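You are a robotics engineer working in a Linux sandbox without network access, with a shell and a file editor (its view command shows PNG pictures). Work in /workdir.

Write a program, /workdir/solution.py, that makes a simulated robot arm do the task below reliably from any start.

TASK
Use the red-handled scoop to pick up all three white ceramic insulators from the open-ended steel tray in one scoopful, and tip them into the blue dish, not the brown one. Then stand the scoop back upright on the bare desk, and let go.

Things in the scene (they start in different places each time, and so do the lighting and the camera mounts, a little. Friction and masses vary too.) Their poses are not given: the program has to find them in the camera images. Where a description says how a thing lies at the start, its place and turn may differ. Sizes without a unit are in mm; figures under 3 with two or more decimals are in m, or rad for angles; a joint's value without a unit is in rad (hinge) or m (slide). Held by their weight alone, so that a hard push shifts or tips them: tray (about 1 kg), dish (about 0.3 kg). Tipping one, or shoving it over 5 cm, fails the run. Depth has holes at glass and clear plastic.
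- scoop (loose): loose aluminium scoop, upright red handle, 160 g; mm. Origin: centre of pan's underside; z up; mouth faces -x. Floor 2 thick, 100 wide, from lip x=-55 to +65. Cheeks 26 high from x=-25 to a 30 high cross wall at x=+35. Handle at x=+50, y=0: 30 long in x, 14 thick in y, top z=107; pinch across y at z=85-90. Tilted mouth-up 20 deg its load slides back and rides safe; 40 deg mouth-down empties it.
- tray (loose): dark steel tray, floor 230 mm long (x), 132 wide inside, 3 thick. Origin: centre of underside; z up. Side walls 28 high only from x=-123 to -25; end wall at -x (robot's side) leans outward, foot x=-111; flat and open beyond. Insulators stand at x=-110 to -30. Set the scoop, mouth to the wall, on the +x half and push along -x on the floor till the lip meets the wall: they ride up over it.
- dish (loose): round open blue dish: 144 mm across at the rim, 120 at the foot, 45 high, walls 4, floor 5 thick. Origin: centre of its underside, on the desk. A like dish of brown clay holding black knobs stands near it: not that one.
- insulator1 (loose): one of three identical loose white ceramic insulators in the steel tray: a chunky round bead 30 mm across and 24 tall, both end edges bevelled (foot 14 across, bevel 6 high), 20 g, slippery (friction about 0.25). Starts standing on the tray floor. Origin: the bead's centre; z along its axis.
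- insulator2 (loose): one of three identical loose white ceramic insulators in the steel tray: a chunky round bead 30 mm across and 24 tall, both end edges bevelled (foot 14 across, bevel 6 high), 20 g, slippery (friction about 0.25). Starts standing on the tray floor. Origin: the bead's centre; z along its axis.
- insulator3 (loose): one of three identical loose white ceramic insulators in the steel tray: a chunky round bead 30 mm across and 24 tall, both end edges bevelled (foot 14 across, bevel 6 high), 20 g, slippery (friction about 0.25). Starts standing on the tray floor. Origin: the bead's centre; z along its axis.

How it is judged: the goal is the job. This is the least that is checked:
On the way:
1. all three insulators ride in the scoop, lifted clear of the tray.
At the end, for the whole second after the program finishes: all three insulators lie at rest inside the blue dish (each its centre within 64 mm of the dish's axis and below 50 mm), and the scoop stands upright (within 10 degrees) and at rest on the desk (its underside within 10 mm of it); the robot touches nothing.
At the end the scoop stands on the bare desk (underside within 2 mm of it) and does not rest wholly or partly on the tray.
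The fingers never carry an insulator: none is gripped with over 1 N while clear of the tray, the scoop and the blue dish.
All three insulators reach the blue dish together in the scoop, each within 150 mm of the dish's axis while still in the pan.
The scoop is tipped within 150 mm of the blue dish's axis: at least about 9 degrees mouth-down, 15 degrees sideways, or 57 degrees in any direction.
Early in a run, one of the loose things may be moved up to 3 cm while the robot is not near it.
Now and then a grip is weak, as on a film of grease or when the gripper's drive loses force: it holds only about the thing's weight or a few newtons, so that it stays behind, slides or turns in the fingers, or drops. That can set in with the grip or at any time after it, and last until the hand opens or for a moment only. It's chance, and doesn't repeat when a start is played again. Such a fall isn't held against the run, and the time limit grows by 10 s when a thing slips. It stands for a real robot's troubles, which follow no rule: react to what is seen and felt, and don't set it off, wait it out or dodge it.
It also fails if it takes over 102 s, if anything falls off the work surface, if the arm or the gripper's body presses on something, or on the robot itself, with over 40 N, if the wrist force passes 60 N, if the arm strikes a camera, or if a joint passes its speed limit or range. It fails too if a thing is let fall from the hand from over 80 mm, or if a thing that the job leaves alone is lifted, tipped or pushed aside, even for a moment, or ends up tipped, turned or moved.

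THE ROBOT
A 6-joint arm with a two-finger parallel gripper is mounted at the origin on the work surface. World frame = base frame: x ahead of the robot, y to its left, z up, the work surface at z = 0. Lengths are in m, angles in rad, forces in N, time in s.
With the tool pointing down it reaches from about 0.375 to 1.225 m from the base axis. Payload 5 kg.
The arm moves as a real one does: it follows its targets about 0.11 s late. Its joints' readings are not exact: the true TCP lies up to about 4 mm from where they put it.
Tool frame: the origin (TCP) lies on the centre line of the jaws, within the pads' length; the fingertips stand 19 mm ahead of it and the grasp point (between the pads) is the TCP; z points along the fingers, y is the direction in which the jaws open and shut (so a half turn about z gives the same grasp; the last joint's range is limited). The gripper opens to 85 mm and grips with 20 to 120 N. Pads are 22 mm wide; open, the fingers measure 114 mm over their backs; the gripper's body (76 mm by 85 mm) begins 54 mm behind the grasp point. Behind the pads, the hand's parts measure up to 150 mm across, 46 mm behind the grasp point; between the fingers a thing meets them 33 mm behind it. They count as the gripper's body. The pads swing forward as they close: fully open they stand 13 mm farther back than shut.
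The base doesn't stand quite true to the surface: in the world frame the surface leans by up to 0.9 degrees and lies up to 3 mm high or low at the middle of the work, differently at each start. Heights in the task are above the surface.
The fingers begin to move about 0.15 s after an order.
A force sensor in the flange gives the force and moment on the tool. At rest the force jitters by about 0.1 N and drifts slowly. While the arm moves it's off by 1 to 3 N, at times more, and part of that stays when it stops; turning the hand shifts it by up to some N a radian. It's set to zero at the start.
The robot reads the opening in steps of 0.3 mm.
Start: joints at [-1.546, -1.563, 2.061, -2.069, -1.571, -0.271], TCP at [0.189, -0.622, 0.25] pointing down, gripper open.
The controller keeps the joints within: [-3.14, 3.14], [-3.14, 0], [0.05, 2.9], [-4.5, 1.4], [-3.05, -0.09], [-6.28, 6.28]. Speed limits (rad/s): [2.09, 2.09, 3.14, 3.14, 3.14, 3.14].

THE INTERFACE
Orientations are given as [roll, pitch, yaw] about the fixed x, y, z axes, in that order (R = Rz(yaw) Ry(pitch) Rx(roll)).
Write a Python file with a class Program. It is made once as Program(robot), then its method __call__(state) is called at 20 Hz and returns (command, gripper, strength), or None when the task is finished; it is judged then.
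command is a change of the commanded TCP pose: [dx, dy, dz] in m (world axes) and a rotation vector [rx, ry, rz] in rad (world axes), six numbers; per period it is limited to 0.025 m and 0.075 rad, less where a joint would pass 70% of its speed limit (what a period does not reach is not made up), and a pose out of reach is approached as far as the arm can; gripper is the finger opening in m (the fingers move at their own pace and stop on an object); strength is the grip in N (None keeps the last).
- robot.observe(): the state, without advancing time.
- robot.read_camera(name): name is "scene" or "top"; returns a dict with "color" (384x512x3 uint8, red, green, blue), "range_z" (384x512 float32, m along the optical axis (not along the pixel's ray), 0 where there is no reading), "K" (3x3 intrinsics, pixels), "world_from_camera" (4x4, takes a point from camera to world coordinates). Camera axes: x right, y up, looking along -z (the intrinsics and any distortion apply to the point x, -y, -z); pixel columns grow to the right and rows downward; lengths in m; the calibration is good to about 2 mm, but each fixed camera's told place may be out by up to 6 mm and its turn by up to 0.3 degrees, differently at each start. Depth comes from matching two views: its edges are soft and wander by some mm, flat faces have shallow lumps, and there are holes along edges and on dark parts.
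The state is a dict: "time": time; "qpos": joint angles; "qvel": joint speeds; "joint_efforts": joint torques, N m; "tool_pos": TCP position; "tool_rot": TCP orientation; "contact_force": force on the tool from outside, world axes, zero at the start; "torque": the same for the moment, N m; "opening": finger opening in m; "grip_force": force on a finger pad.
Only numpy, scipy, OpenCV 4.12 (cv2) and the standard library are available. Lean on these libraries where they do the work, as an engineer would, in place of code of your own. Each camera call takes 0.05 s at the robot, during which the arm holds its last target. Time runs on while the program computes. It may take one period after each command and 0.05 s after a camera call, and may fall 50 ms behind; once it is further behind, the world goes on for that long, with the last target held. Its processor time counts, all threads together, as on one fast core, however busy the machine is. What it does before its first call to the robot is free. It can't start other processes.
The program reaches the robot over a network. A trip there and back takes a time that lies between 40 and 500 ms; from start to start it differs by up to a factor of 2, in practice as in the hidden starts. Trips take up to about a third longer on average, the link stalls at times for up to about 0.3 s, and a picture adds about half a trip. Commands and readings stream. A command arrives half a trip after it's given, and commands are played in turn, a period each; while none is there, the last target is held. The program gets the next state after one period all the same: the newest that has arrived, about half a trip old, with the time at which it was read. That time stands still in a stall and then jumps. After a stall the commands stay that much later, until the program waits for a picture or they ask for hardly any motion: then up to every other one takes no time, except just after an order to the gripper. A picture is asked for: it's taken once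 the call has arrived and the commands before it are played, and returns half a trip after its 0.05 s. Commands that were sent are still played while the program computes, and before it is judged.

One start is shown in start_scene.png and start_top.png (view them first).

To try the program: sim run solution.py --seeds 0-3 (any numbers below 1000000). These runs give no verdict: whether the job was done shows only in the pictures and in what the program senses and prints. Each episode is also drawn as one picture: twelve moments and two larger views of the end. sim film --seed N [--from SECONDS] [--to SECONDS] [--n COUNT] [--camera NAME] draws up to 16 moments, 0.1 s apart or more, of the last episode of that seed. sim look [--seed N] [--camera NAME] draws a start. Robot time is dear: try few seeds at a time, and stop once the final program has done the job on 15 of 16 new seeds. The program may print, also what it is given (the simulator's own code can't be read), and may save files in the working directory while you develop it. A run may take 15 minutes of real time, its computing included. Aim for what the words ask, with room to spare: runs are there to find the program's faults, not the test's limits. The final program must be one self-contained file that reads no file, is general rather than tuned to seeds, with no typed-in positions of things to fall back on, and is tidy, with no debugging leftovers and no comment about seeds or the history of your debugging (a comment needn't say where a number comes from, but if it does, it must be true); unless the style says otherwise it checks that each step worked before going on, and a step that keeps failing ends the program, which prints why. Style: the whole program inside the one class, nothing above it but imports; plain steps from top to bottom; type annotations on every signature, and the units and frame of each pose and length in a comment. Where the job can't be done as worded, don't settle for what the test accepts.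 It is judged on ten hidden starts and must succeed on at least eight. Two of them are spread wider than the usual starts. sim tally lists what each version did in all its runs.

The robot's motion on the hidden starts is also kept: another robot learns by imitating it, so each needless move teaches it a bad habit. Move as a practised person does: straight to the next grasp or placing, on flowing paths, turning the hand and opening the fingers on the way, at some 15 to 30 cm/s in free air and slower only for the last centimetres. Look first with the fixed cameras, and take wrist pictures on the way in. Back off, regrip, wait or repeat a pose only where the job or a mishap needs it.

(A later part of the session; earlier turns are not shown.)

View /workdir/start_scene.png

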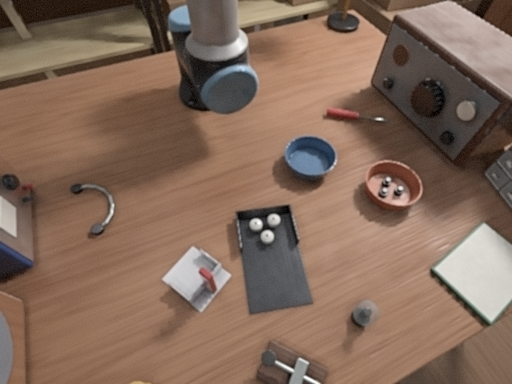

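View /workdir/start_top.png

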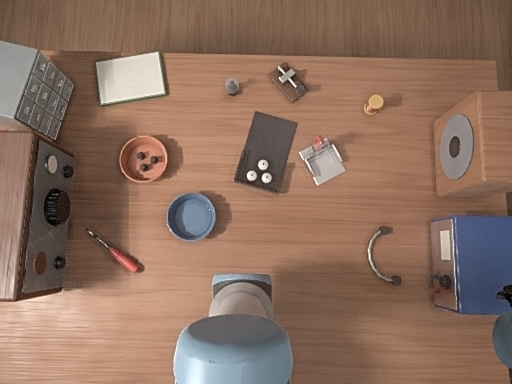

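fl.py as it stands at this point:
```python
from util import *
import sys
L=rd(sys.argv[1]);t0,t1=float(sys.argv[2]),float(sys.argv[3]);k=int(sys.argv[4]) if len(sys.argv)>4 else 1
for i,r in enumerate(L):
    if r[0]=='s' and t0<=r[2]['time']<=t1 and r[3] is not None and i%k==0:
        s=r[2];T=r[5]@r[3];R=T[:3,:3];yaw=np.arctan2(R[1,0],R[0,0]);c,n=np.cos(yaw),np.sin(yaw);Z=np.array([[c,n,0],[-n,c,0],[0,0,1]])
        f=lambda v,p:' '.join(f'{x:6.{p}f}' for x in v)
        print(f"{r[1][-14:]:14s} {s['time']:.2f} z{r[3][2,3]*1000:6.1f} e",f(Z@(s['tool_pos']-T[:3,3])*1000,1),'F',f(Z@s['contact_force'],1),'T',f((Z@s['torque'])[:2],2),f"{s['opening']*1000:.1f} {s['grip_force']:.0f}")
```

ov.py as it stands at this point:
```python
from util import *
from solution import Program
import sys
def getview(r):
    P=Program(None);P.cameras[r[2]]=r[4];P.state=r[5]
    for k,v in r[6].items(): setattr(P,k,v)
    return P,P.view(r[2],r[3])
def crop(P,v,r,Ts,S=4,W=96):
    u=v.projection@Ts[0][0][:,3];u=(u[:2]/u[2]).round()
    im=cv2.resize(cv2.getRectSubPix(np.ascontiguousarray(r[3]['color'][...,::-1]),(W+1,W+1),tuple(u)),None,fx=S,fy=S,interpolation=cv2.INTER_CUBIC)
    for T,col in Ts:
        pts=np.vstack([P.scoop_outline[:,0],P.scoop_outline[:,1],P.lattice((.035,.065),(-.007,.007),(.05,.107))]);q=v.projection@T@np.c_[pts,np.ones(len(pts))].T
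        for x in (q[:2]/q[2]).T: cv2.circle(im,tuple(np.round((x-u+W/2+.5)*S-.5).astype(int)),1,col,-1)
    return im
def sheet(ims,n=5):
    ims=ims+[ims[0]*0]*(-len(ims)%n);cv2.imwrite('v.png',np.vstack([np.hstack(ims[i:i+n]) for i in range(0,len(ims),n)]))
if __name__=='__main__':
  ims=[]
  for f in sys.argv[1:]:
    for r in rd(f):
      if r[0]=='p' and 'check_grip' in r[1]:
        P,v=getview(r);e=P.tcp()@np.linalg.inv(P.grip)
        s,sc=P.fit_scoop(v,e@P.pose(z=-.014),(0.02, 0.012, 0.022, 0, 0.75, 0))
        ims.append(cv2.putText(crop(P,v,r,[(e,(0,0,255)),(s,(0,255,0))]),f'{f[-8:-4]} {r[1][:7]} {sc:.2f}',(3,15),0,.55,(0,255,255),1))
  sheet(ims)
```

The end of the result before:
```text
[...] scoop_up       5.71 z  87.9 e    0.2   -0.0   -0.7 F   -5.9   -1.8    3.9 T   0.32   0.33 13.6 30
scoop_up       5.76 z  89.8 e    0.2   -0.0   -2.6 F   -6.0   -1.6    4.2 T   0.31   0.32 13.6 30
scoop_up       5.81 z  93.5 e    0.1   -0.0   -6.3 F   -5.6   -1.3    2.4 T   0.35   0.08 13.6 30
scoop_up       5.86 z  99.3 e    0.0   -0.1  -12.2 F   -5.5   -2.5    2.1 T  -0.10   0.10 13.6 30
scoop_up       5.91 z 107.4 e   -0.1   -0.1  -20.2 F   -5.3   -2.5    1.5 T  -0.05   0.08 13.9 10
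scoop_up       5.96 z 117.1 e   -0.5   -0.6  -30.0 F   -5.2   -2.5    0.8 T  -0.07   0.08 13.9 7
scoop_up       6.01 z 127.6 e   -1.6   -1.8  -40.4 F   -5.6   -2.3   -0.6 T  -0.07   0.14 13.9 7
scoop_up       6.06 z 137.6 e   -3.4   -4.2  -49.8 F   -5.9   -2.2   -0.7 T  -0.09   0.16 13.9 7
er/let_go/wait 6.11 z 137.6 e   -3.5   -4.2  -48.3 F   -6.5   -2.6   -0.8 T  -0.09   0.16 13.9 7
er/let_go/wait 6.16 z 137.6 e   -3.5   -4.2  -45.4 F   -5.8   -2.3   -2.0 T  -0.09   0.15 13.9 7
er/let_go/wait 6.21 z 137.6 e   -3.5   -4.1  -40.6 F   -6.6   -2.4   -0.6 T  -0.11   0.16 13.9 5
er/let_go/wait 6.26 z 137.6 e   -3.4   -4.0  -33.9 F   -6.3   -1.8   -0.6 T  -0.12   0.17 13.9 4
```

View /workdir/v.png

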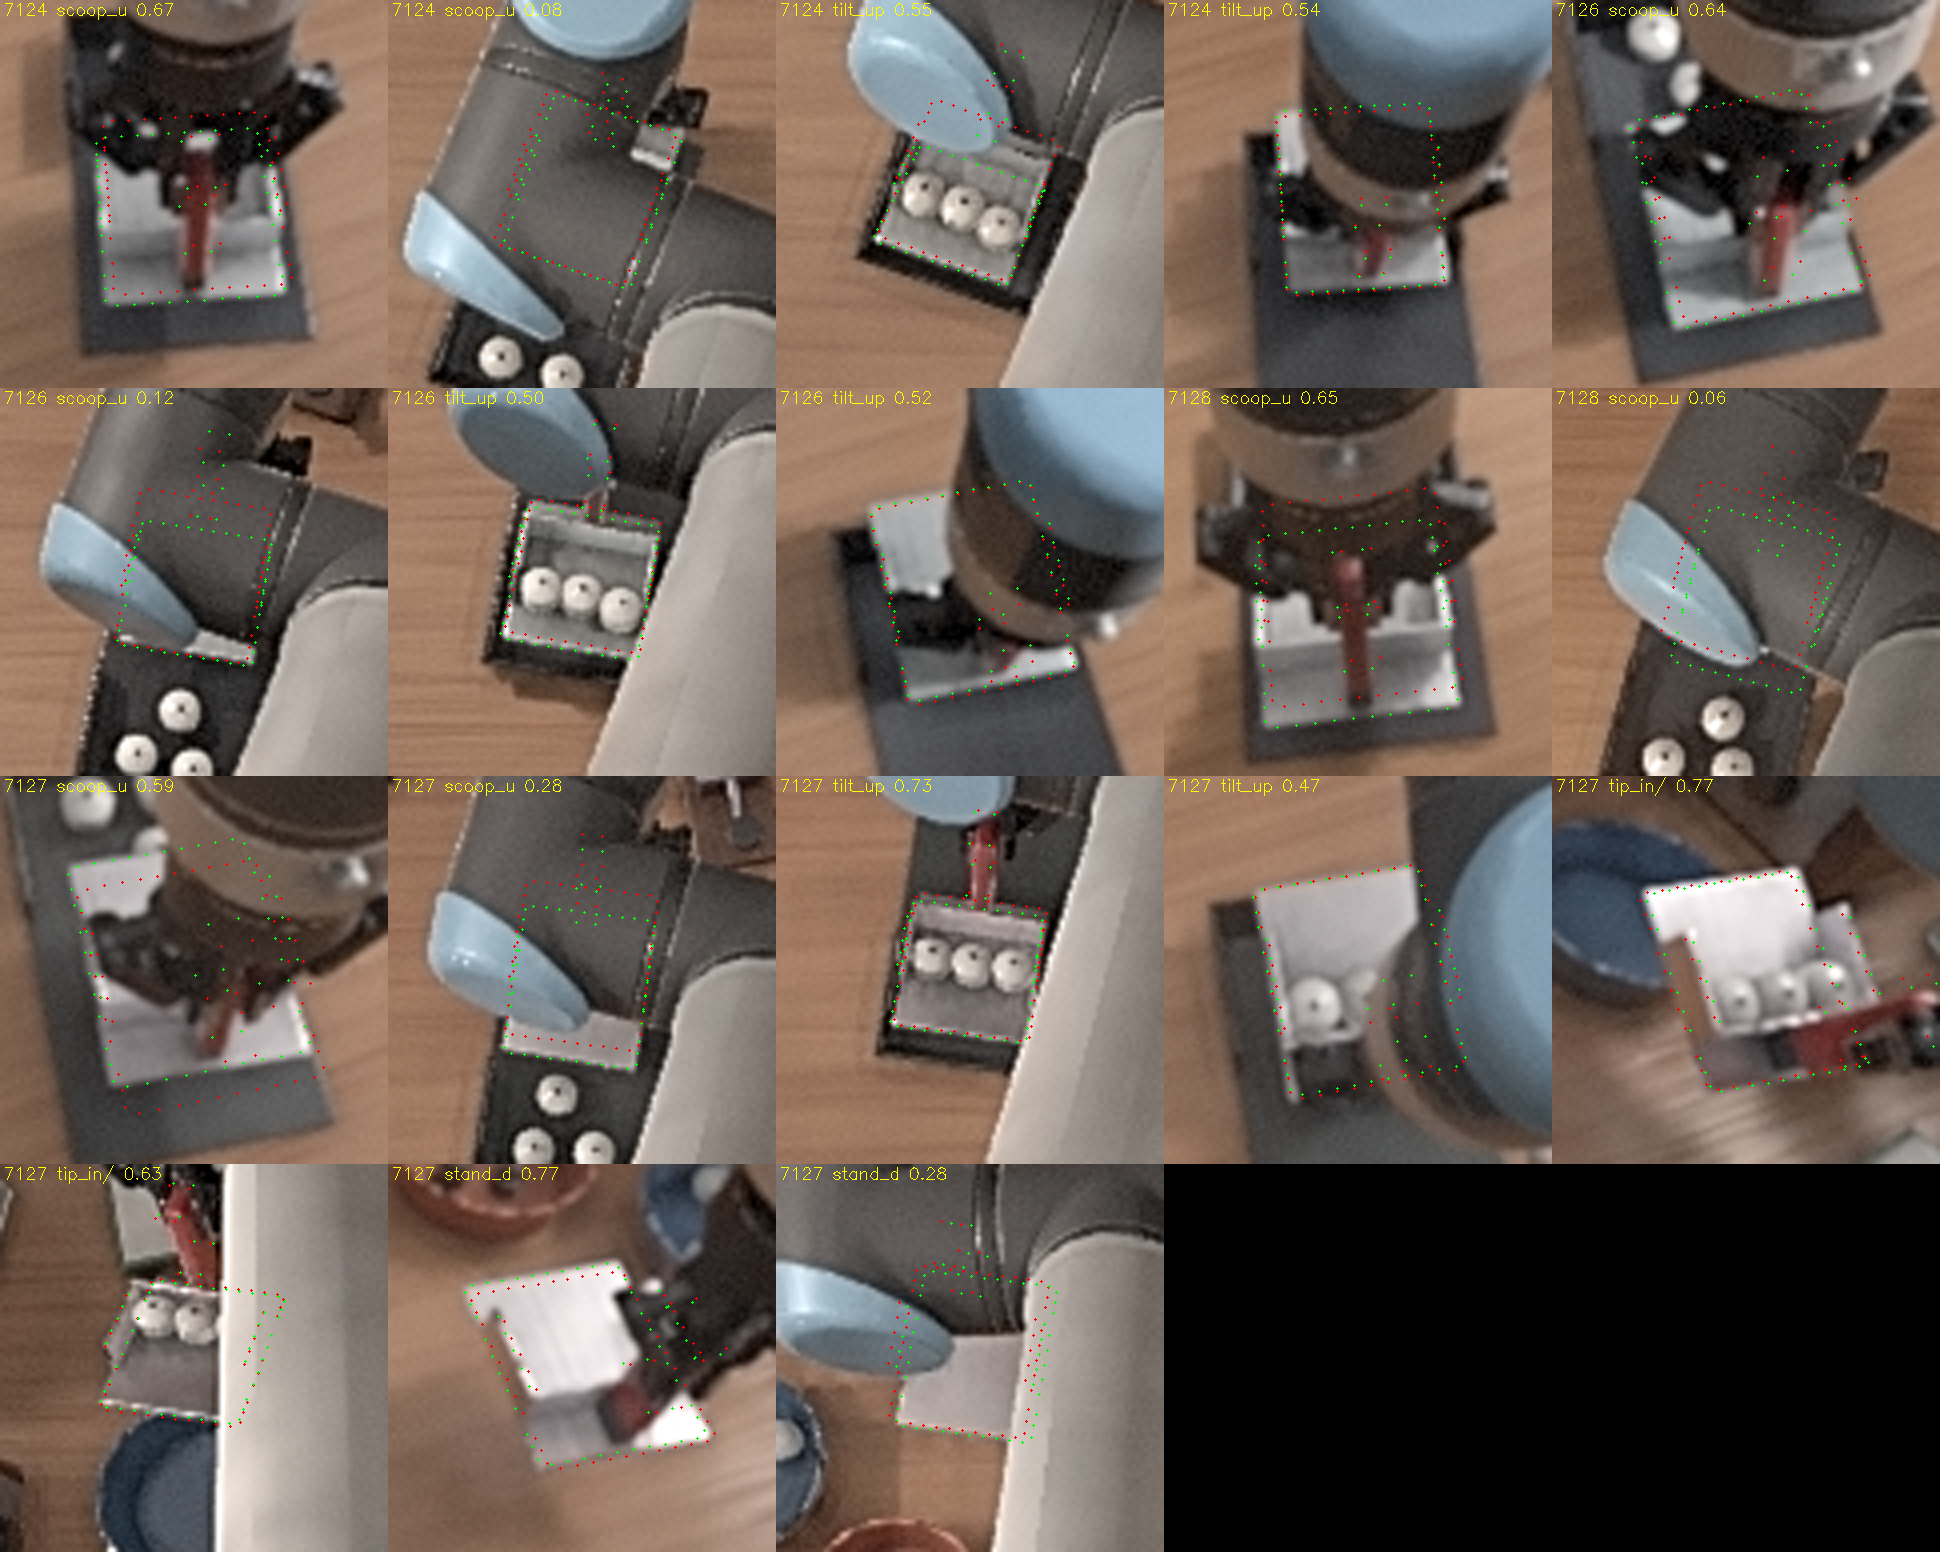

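```bash
cd /workdir; cat > t5.py <<'E'
from ov import *
for f in sys.argv[1:]:
    for r in rd(f):
      if r[0]=='p' and 'check_grip' in r[1]:
        P,v=getview(r);e=P.tcp()@np.linalg.inv(P.grip);h=P.held()
        s,sc=P.fit_scoop(v,h,(0.016, 0.016, 0, 0, 0, 0))
        s2,sc2=P.fit_scoop(v,h@P.pose(z=-.014),(0.02, 0.012, 0.022, 0, 0.75, 0))
        print(f[-8:-4],r[1][:7],r[2][:3],f"{r[5]['time']:.2f} read-target",((e-h)[:3,3]*1000).round(1),'qv',abs(r[5]['qvel']).max().round(3),'seen-target',(P.coordinates(np.linalg.inv(h)@s)[:2]*1000).round(1),round(sc,2),round(sc2,2),(P.coordinates(np.linalg.inv(h)@s2)*[1000,1000,1000,57,57,57]).round(1)[[0,1,2,4]])
E
python3 t5.py logs/r*; python3 fl.py logs/r218372795_7126.pkl 9.5 10.8; echo;  python3 fl.py logs/r218372957_7127.pkl 22.0 23.3
```

```text
7124 scoop_u sce 8.03 read-target [-0.2  0.  -0.1] qv 0.007 seen-target [ 6.  -4.9] 0.66 0.66 [  8.5  -3.9 -16.2 -14.9]
7124 scoop_u top 8.45 read-target [-0.1  0.1 -0.1] qv 0.0 seen-target [-2.6 -2.1] 0.06 0.08 [ 0.6 -4.3 -9.1  5.1]
7124 tilt_up top 14.69 read-target [-0.   0.  -0.1] qv 0.008 seen-target [-4.6 -0.2] 0.51 0.54 [-9.4  0.7 -4.4 11.9]
7124 tilt_up sce 15.12 read-target [-0.1  0.  -0.1] qv 0.002 seen-target [-2.4  0.8] 0.55 0.54 [-2.5  0.   0.5  2.7]
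7126 scoop_u sce 8.46 read-target [-0.2  0.  -0.1] qv 0.004 seen-target [ 2.9 -4.9] 0.61 0.64 [ 1.7 -5.2  2.8  3.8]
7126 scoop_u top 8.93 read-target [-0.1  0.1 -0.1] qv 0.001 seen-target [-3.3 -2.4] 0.11 0.12 [-10.4  -3.5  -1.4  22.3]
7126 tilt_up top 14.43 read-target [-0.   0.  -0.1] qv 0.01 seen-target [-6.3  0.7] 0.47 0.51 [-12.7   0.6   9.3   1.6]
7126 tilt_up sce 14.90 read-target [-0.1  0.  -0.1] qv 0.001 seen-target [-2.3  0.3] 0.5 0.52 [-2.1  0.4 -1.2 -3.1]
7128 scoop_u sce 12.28 read-target [-0.2 -0.  -0.1] qv 0.004 seen-target [10.1 -4.3] 0.63 0.65 [10.9 -4.1 -9.6 -7.6]
7128 scoop_u top 12.66 read-target [-0.1  0.1 -0.1] qv 0.001 seen-target [ -8.6 -11.8] 0.03 0.06 [ -5.9  -9.4 -42.2  -8.4]
7127 scoop_u sce 7.77 read-target [-0.2 -0.  -0.1] qv 0.005 seen-target [-13.3  -2. ] 0.58 0.59 [-14.   -3.    0.    1.3]
7127 scoop_u top 8.10 read-target [-0.1  0.  -0.1] qv 0.001 seen-target [-14.5  -0.2] 0.28 0.28 [-11.2  -0.2 -15.8   2.5]
7127 tilt_up top 13.73 read-target [-0.  -0.  -0.2] qv 0.014 seen-target [-2.5  0.7] 0.72 0.73 [ 0.5  2.1 -1.7 -2.6]
7127 tilt_up sce 14.07 read-target [-0.1  0.  -0.1] qv 0.001 seen-target [ 1.5 -0.9] 0.46 0.47 [-1.1 -0.9  1.  -6.5]
7127 tip_in/ sce 16.84 read-target [-0.1 -0.1 -0.2] qv 0.003 seen-target [1.6 5.2] 0.75 0.77 [ 1.   3.  -0.1  1.9]
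7127 tip_in/ top 17.18 read-target [-0.1 -0.  -0.1] qv 0.001 seen-target [1.7 0. ] 0.64 0.63 [ 1.2  0.2 -1.2  2.9]
7127 stand_d sce 20.71 read-target [-0.   0.  -0.1] qv 0.008 seen-target [-3. -4.] 0.7 0.77 [-3.4 -0.7  1.2  3.3]
7127 stand_d top 21.04 read-target [-0.1 -0.  -0.1] qv 0.0 seen-target [-0.  -7.2] 0.27 0.28 [-3.8 -6.9  2.7  2. ]
scoop_up       9.50 z 101.6 e    6.8   -4.1   42.2 F   -2.1   -5.0   -1.0 T  -0.31   0.17 13.6 29
scoop_up       9.55 z  99.3 e    6.9   -4.1   42.3 F   -2.0   -4.1   -0.8 T  -0.29   0.17 13.6 29
scoop_up       9.60 z  98.2 e    6.5   -3.9   40.0 F   -1.5   -5.0    0.7 T  -0.28   0.18 13.6 29
scoop_up       9.65 z  97.8 e    5.9   -3.5   35.8 F   -1.0   -4.5    0.5 T  -0.26   0.20 13.6 29
scoop_up       9.70 z  97.7 e    5.1   -3.0   30.1 F   -1.7   -3.5   -0.0 T  -0.26   0.24 13.6 29
p_up/feel/feel 9.75 z  97.2 e    4.0   -2.3   24.2 F   -1.7   -4.8   -1.3 T  -0.27   0.29 13.6 29
p_up/feel/feel 9.80 z  96.7 e    2.8   -1.7   18.4 F   -2.2   -5.1   -1.8 T  -0.26   0.34 13.6 29
p_up/feel/feel 9.85 z  96.2 e    1.8   -1.2   13.2 F   -2.7   -4.3   -1.3 T  -0.27   0.39 13.6 29
p_up/feel/feel 9.90 z  95.7 e    0.9   -0.7    9.1 F   -3.4   -2.9   -1.9 T  -0.27   0.42 13.6 29
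p_up/feel/feel 9.95 z  95.2 e    0.3   -0.4    6.3 F   -3.3   -4.0   -2.4 T  -0.27   0.41 13.6 29
p_up/feel/feel 10.00 z  99.5 e    0.0   -0.1   -0.0 F   -2.4   -3.8    4.2 T  -0.01   0.56 13.6 30
scoop_up       10.05 z  99.5 e    0.3   -0.1   -0.8 F   -1.7   -4.0    5.9 T  -0.05   0.51 13.6 29
scoop_up       10.10 z  99.5 e    0.8   -0.0   -1.2 F   -1.6   -3.7    5.7 T  -0.04   0.42 13.6 29
scoop_up       10.15 z  99.5 e    1.8   -0.0   -1.6 F   -1.5   -4.0    5.7 T  -0.09   0.49 13.6 29
scoop_up       10.20 z  99.5 e    3.7   -0.0   -2.0 F   -1.6   -4.2    4.8 T  -0.09   0.50 13.6 29
scoop_up       10.25 z  99.5 e    6.4   -0.0   -2.5 F   -1.4   -4.3    4.8 T  -0.05   0.44 13.6 29
scoop_up       10.30 z  99.5 e    9.9   -0.0   -3.0 F   -1.6   -4.3    4.4 T  -0.11   0.47 13.6 29
scoop_up       10.35 z  99.5 e   13.8   -0.0   -3.1 F   -2.3   -3.6    2.1 T  -0.07   0.56 13.6 29
scoop_up       10.40 z  99.5 e   17.9    0.0   -2.0 F   -3.3   -4.1   -1.8 T  -0.30   0.47 13.6 29
scoop_up       10.45 z  99.5 e   22.4    0.0   -1.0 F   -2.9   -3.4   -1.7 T  -0.28   0.36 13.6 29
scoop_up       10.50 z  99.5 e   26.6   -0.0   -0.5 F   -2.5   -3.0   -1.7 T  -0.28   0.33 13.6 29
scoop_up       10.55 z  99.5 e   30.4   -0.0   -0.3 F   -2.4   -3.6   -1.9 T  -0.29   0.31 13.6 29
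scoop_up       10.60 z  99.5 e   33.5    0.0   -0.2 F   -2.4   -3.8   -2.1 T  -0.30   0.29 13.6 29
scoop_up       10.65 z  99.5 e   35.9    0.0   -0.2 F   -2.2   -3.4   -2.5 T  -0.30   0.29 13.6 29
scoop_up       10.70 z  99.5 e   37.5    0.0   -0.3 F   -2.6   -4.4   -1.8 T  -0.29   0.29 13.6 29
scoop_up       10.75 z  99.5 e   38.5    0.0   -0.3 F   -1.7   -3.4   -1.8 T  -0.30   0.32 13.6 29
scoop_up       10.80 z  99.5 e   39.0    0.0   -0.3 F   -1.5   -3.6   -2.0 T  -0.27   0.34 13.6 29

down/feel/feel 22.02 z  89.0 e   -0.5   -0.5    7.4 F    5.7    0.3   -1.4 T  -0.03  -0.36 13.6 30
down/feel/feel 22.07 z  88.6 e   -0.4   -0.3    4.7 F    5.7   -1.4   -1.3 T  -0.04  -0.36 13.6 30
down/feel/feel 22.12 z  88.2 e   -0.4   -0.2    3.1 F    5.6   -1.3   -1.9 T  -0.04  -0.35 13.6 30
down/feel/feel 22.18 z  87.8 e   -0.3   -0.1    2.5 F    5.9   -1.4   -1.6 T  -0.04  -0.35 13.6 30
down/feel/feel 22.23 z  87.8 e   -0.2   -0.1    2.1 F    6.0   -0.9   -1.1 T  -0.03  -0.35 13.6 30
down/feel/feel 22.27 z  87.6 e   -0.1   -0.0    2.0 F    5.6   -1.1   -1.5 T  -0.03  -0.35 13.6 30
down/feel/feel 22.32 z  87.2 e   -0.1   -0.0    2.0 F    5.6   -1.0   -1.0 T  -0.03  -0.35 13.6 30
down/feel/feel 22.38 z  86.9 e   -0.1   -0.0    2.0 F    5.8   -1.2   -0.6 T  -0.03  -0.35 13.6 30
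down/feel/feel 22.43 z  86.5 e   -0.1   -0.0    2.0 F    5.8   -1.0   -1.1 T  -0.04  -0.34 13.6 30
down/feel/feel 22.48 z  86.1 e   -0.1   -0.0    2.0 F    5.5   -0.9   -1.4 T  -0.04  -0.35 13.6 30
down/feel/feel 22.52 z  85.9 e   -0.1   -0.0    2.0 F    5.2   -1.5    1.3 T  -0.12  -0.22 13.6 31
down/feel/feel 22.57 z  87.8 e    0.0   -0.0   -0.0 F    4.7   -1.6    4.3 T  -0.08   0.05 13.6 31
wn/let_go/wait 22.62 z  87.8 e    0.2    0.0   -0.1 F    3.7   -1.7    8.7 T  -0.11   0.43 13.6 32
wn/let_go/wait 22.68 z  87.8 e    0.4    0.1   -0.1 F    3.0   -2.1   12.8 T  -0.17   0.86 13.6 32
wn/let_go/wait 22.73 z  87.8 e    0.6    0.1   -0.2 F    1.8   -2.1   18.0 T  -0.23   1.31 13.6 33
wn/let_go/wait 22.77 z  87.8 e    0.8    0.2   -0.3 F    0.7   -1.9   22.3 T  -0.27   1.69 13.6 33
wn/let_go/wait 22.82 z  87.8 e    0.9    0.2   -0.2 F    1.3   -1.8   17.5 T  -0.08   1.31 13.6 33
wn/let_go/wait 22.88 z  87.8 e    0.6    0.2   -0.0 F    6.0   -0.5    2.8 T   0.35  -0.39 13.6 31
wn/let_go/wait 22.93 z  87.8 e    0.3    0.1    0.0 F    6.1   -1.7    0.5 T   0.05  -0.44 13.6 31
wn/let_go/wait 22.98 z  87.8 e    0.2    0.1    0.1 F    6.1   -1.4    0.0 T  -0.04  -0.33 14.1 1
stand_down     23.02 z  88.0 e    0.1    0.0   -0.2 F    6.1   -0.8    0.1 T  -0.05  -0.27 20.7 0
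stand_down     23.07 z  89.0 e    0.0    0.0   -1.2 F    5.4   -1.3    0.3 T  -0.04  -0.27 28.3 0
stand_down     23.12 z  91.4 e   -0.0   -0.0   -3.6 F    6.0   -1.1    0.1 T  -0.04  -0.27 35.6 0
stand_down     23.18 z  95.8 e   -0.1   -0.0   -8.0 F    5.9   -1.3    0.2 T  -0.04  -0.27 43.0 0
stand_down     23.23 z 102.4 e   -0.2   -0.1  -14.6 F    5.9   -1.4    0.3 T  -0.04  -0.27 50.6 0
stand_down     23.27 z 111.0 e   -0.3   -0.1  -23.2 F    5.8   -1.3    0.2 T  -0.04  -0.27 54.9 0
```

```bash
cd /workdir; cat > t6.py <<'E'
from ov import *
ims=[]
for f in sys.argv[1:]:
    L=[r for r in rd(f) if r[0]=='p']
    for r in [L[0],L[1]]+[r for r in L if r[1]=='pick_up'][:2]:
        P,v=getview(r);g=[x for x in L if 'scoop' in x[6]][0][6]['scoop']
        s,sc=P.fit_scoop(v,g,(0.04, 0.04, 0, 0.35, 0, 0))
        print(f[-8:-4],r[1],r[2],round(sc,2),(P.coordinates(np.linalg.inv(g)@s)*[1000,1000,1000,57,57,57]).round(1)[[0,1,3]])
        ims.append(cv2.putText(crop(P,v,r,[(g,(0,0,255)),(s,(0,255,0))],5),f'{f[-8:-4]} {r[1][:7]} {sc:.2f}',(3,15),0,.55,(0,255,255),1))
sheet(ims,4)
E
python3 t6.py logs/r*
```

View /workdir/v.png

```text
7124 survey top 1.0 [ 1.9  1.1 -1.2]
7124 survey scene 1.09 [-1.4  1.5 -0.1]
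7124 pick_up scene 1.1 [0.1 0.2 0.1]
7124 pick_up top 0.33 [ 2.1  6.7 -0.9]
7126 survey top 1.03 [-0.6 -0.1 -1. ]
7126 survey scene 1.26 [ 0.5  1.  -0.3]
7126 pick_up scene 1.23 [ 17.9 -13.2  -0.4]
7126 pick_up top 0.09 [ 34.2  34.1 -17.8]
7128 survey top 0.93 [-0.6  3.2  0.4]
7128 survey scene 0.96 [ 1.3 -2.   0.3]
7128 pick_up scene 1.01 [ 0.8  0.2 -0.5]
7128 pick_up top 0.13 [ 42.7  38.5 -19.6]
7127 survey top 1.12 [-0.5  2.8 -1.4]
7127 survey scene 1.04 [ 0.1  0.8 -0.2]
7127 pick_up scene 1.06 [-0.8  1.3 -1. ]
7127 pick_up top 0.17 [ 42.7  56.2 -19.9]
```

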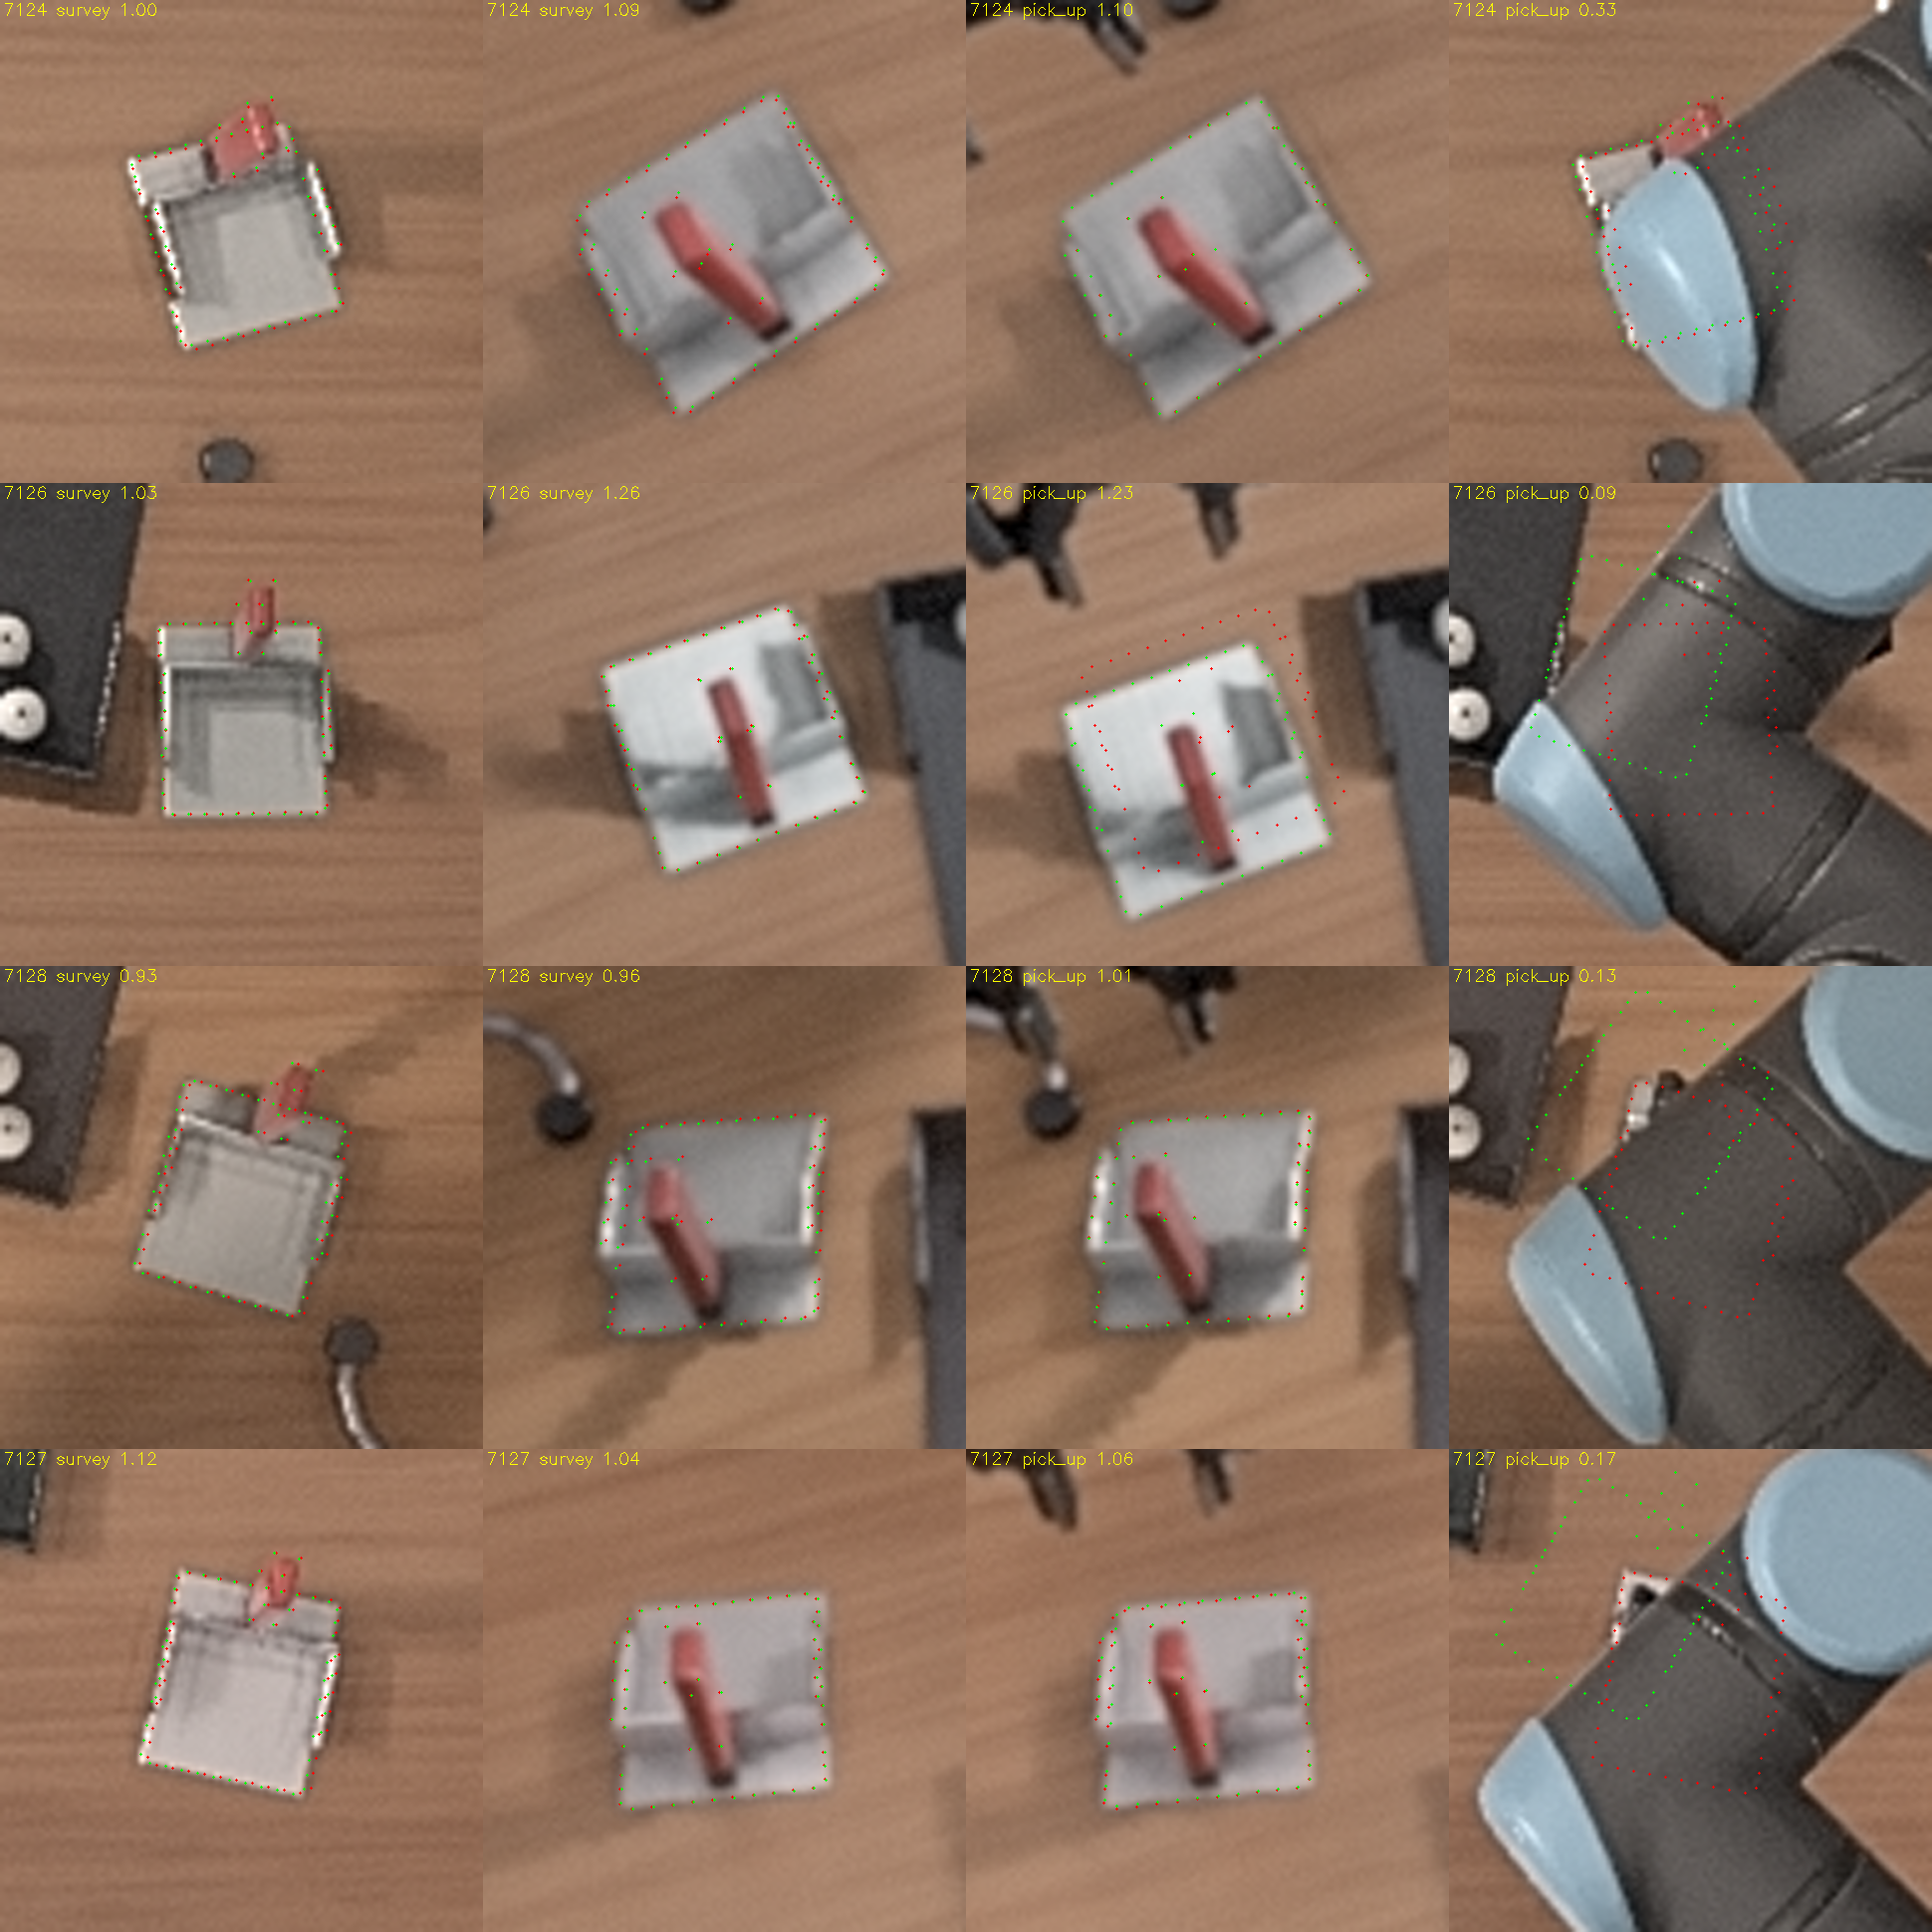

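```bash
cd /workdir; python3 fl.py logs/r218372957_7127.pkl 3.9 7.6; sim film --seed 4 --from 3.3 --to 7.8 --n 16
```

```text
pick_up        3.98 z 161.4 e   -0.7   -0.0    0.7 F    5.4   -0.8    0.6 T  -0.02  -0.17 54.9 0
pick_up        4.03 z 160.0 e   -2.2   -0.0    2.0 F    5.4   -0.9    0.5 T  -0.02  -0.18 54.9 0
pick_up        4.08 z 157.6 e   -4.8   -0.0    4.4 F    5.4   -0.9    0.2 T  -0.02  -0.18 54.9 0
pick_up        4.13 z 154.0 e   -8.8   -0.1    8.1 F    5.7   -1.0    0.5 T  -0.02  -0.17 54.9 0
pick_up        4.18 z 149.3 e  -13.9   -0.2   12.9 F    5.3   -0.9    0.7 T  -0.01  -0.17 54.9 0
pick_up        4.23 z 143.7 e  -19.8   -0.3   18.4 F    5.6   -0.8    0.6 T  -0.02  -0.16 54.9 0
pick_up        4.28 z 137.7 e  -25.6   -0.4   24.2 F    5.5   -1.0   -0.1 T  -0.02  -0.12 54.9 0
pick_up        4.33 z 131.2 e  -30.3   -0.6   29.8 F    4.9   -0.4    0.2 T  -0.03  -0.09 54.9 0
pick_up        4.38 z 124.3 e  -33.2   -0.7   35.2 F    4.1   -0.9    0.6 T  -0.02  -0.07 54.9 0
pick_up        4.43 z 117.0 e  -33.7   -0.8   40.0 F    5.0   -1.7    1.0 T  -0.02  -0.06 54.9 0
pick_up        4.48 z 109.4 e  -31.7   -0.8   43.9 F    4.0   -0.8   -0.1 T  -0.03  -0.08 54.9 0
pick_up        4.53 z 102.3 e  -27.8   -0.7   46.3 F    5.2   -0.4   -0.0 T  -0.03  -0.10 54.9 0
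pick_up        4.58 z  96.3 e  -22.5   -0.6   47.0 F    4.6    0.2   -0.5 T  -0.02  -0.15 54.9 0
pick_up        4.63 z  91.8 e  -16.9   -0.5   45.4 F    6.5   -0.4    0.9 T  -0.02  -0.20 54.9 0
pick_up        4.68 z  89.0 e  -11.6   -0.3   41.7 F    6.7   -1.5   -0.3 T  -0.02  -0.24 54.9 0
pick_up        4.73 z  87.6 e   -7.3   -0.2   36.1 F    7.1   -1.3    0.9 T  -0.02  -0.25 54.9 0
pick_up        4.78 z  87.1 e   -4.1   -0.2   29.3 F    5.9   -2.0    2.3 T  -0.02  -0.26 54.9 0
pick_up        4.83 z  87.0 e   -2.0   -0.1   22.1 F    6.6   -0.2    1.6 T  -0.02  -0.23 54.9 0
pick_up/wait   4.88 z  87.0 e   -0.9   -0.0   15.4 F    5.7   -0.5    0.3 T  -0.03  -0.22 54.9 0
pick_up/wait   4.93 z  87.0 e   -0.4    0.0    9.8 F    4.9   -0.8   -0.0 T  -0.02  -0.18 54.9 0
pick_up/wait   4.98 z  87.0 e   -0.3    0.1    5.6 F    4.8   -0.9   -0.3 T  -0.02  -0.17 54.9 0
pick_up/wait   5.03 z  87.0 e   -0.2    0.1    2.8 F    4.9   -0.6   -0.5 T  -0.01  -0.16 54.9 0
pick_up/wait   5.08 z  87.0 e   -0.2    0.1    1.2 F    5.2    0.1   -0.4 T  -0.02  -0.16 54.9 0
pick_up/wait   5.13 z  87.0 e   -0.2    0.1    0.4 F    5.2   -0.6    0.3 T  -0.01  -0.16 54.9 0
pick_up/wait   5.18 z  87.0 e   -0.1    0.0    0.1 F    5.2   -0.8    0.0 T  -0.01  -0.17 54.9 0
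pick_up/wait   5.23 z  87.0 e   -0.1    0.0    0.0 F    5.5   -1.1   -0.0 T  -0.02  -0.18 54.4 0
pick_up/wait   5.28 z  87.0 e   -0.0    0.0    0.0 F    6.1    1.7    0.8 T   0.46  -0.33 47.9 0
pick_up/wait   5.33 z  87.0 e   -0.0    0.0    0.0 F    5.8   -0.8    0.5 T  -0.01  -0.17 40.5 0
pick_up/wait   5.38 z  87.0 e    0.0    0.0    0.0 F    5.2   -0.4    0.5 T   0.04  -0.17 32.9 0
pick_up/wait   5.43 z  87.0 e    0.0    0.0    0.0 F    4.9    0.3    0.7 T   0.08  -0.17 25.6 0
pick_up/wait   5.48 z  87.0 e    0.0    0.0    0.0 F    5.2   -0.1    0.8 T   0.10  -0.17 18.0 0
scoop_up       5.53 z  87.2 e    0.1   -0.0   -0.0 F    5.4   -1.0    2.6 T   0.09  -0.13 13.9 29
scoop_up       5.58 z  87.9 e    0.1   -0.1   -0.8 F    5.9   -0.4    3.0 T   0.15  -0.26 13.9 29
scoop_up       5.63 z  89.8 e    0.1   -0.1   -2.7 F    5.8   -0.7    2.5 T   0.15  -0.24 13.9 29
scoop_up       5.68 z  93.5 e    0.1   -0.1   -6.3 F    5.5   -0.5    2.3 T   0.14  -0.24 13.9 29
scoop_up       5.73 z  99.3 e    0.0   -0.1  -12.1 F    5.8   -1.0    2.0 T   0.14  -0.25 13.9 29
scoop_up       5.78 z 107.4 e   -0.1   -0.2  -20.2 F    6.0   -0.6    1.8 T   0.13  -0.29 13.9 29
scoop_up       5.83 z 117.1 e   -0.6   -0.6  -29.9 F    5.7   -0.8    0.4 T   0.12  -0.24 13.9 29
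scoop_up       5.88 z 127.7 e   -1.9   -1.7  -40.1 F    4.8   -1.0   -1.7 T  -0.02  -0.21 13.9 29
scoop_up       5.93 z 137.7 e   -4.2   -3.9  -49.0 F    4.9   -1.1   -2.3 T  -0.02  -0.21 13.9 29
scoop_up       5.98 z 146.3 e   -7.7   -7.6  -55.1 F    5.5   -1.3   -2.8 T  -0.00  -0.23 13.9 29
scoop_up       6.03 z 152.5 e  -12.8  -13.0  -57.3 F    5.9   -1.4   -3.6 T  -0.01  -0.24 13.9 29
scoop_up       6.08 z 156.5 e  -19.3  -19.9  -55.0 F    4.9   -1.0   -2.7 T  -0.02  -0.21 13.9 29
scoop_up       6.13 z 158.4 e  -26.8  -27.9  -48.9 F    5.0   -0.7   -3.9 T  -0.06  -0.19 13.9 29
scoop_up       6.18 z 158.9 e  -34.8  -36.5  -40.0 F    4.4   -1.5   -2.1 T  -0.10  -0.16 13.9 29
scoop_up       6.23 z 158.6 e  -42.7  -44.9  -29.8 F    4.5   -1.9   -1.7 T  -0.14  -0.12 13.9 29
scoop_up       6.28 z 157.9 e  -49.7  -52.3  -19.7 F    2.6   -2.9   -0.8 T  -0.17  -0.08 13.9 29
scoop_up       6.33 z 157.2 e  -55.6  -58.3  -11.0 F    2.5   -2.4   -0.7 T  -0.19  -0.07 13.9 29
scoop_up       6.38 z 156.4 e  -60.1  -62.8   -4.2 F    5.5   -2.6   -0.8 T  -0.19  -0.07 13.9 29
scoop_up       6.43 z 155.7 e  -63.3  -65.8    0.4 F    3.1   -2.7   -2.1 T  -0.17  -0.08 13.9 29
scoop_up       6.48 z 155.0 e  -65.4  -67.6    3.4 F    3.4   -2.5   -0.7 T  -0.14  -0.11 13.9 29
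scoop_up       6.53 z 154.3 e  -66.7  -68.5    5.0 F    5.8   -1.4   -1.8 T  -0.10  -0.13 13.9 29
scoop_up       6.58 z 153.5 e  -67.4  -68.8    5.7 F    3.9   -1.1   -1.8 T  -0.07  -0.15 13.9 29
scoop_up       6.63 z 152.8 e  -67.9  -68.8    6.0 F    5.0   -1.6   -1.5 T  -0.06  -0.17 13.9 29
scoop_up       6.68 z 152.1 e  -68.3  -68.6    6.1 F    3.7   -2.0   -1.5 T  -0.05  -0.18 13.9 29
scoop_up       6.73 z 151.3 e  -68.6  -68.4    6.1 F    3.7    1.0   -1.7 T  -0.04  -0.17 13.9 29
scoop_up       6.78 z 150.6 e  -68.8  -68.2    6.1 F    4.4   -1.5   -3.6 T  -0.05  -0.17 13.9 29
scoop_up       6.83 z 149.9 e  -69.0  -68.0    6.1 F    5.6   -0.8   -2.0 T  -0.04  -0.17 13.9 29
scoop_up       6.88 z 149.2 e  -69.2  -67.7    6.1 F    5.5    0.1   -1.2 T  -0.05  -0.18 13.9 29
scoop_up       6.93 z 148.4 e  -69.2  -67.3    6.1 F    6.8    1.2   -0.1 T  -0.05  -0.17 13.9 29
scoop_up       6.98 z 147.8 e  -68.8  -66.5    6.0 F    7.6   -0.7   -0.8 T  -0.04  -0.16 13.9 29
scoop_up       7.03 z 147.1 e  -67.4  -64.8    5.9 F    5.4   -1.6   -1.4 T  -0.05  -0.16 13.9 29
scoop_up       7.08 z 146.6 e  -64.7  -61.9    5.6 F    5.1   -1.4   -2.9 T  -0.04  -0.15 13.9 29
scoop_up       7.13 z 146.2 e  -60.3  -57.5    5.2 F    5.9   -2.1   -2.2 T  -0.05  -0.16 13.9 29
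scoop_up       7.18 z 145.9 e  -54.2  -51.7    4.7 F    5.7   -2.0   -1.3 T  -0.03  -0.17 13.9 29
scoop_up       7.23 z 145.8 e  -46.7  -44.5    4.1 F    4.9   -2.3   -1.3 T  -0.02  -0.16 13.9 29
scoop_up       7.28 z 145.7 e  -38.2  -36.4    3.3 F    6.7   -0.9   -0.8 T   0.02  -0.21 13.9 29
scoop_up       7.33 z 145.6 e  -29.6  -28.2    2.6 F    7.0   -0.1   -0.6 T   0.05  -0.23 13.9 29
scoop_up       7.38 z 145.6 e  -21.5  -20.5    1.8 F    5.5   -1.7   -1.5 T   0.08  -0.26 13.9 29
scoop_up       7.43 z 145.5 e  -14.7  -13.9    1.4 F    5.9   -0.1   -1.8 T   0.10  -0.28 13.9 29
picture: /workdir/pics/part_0_4.png
```

View /workdir/pics/part_0_4.png

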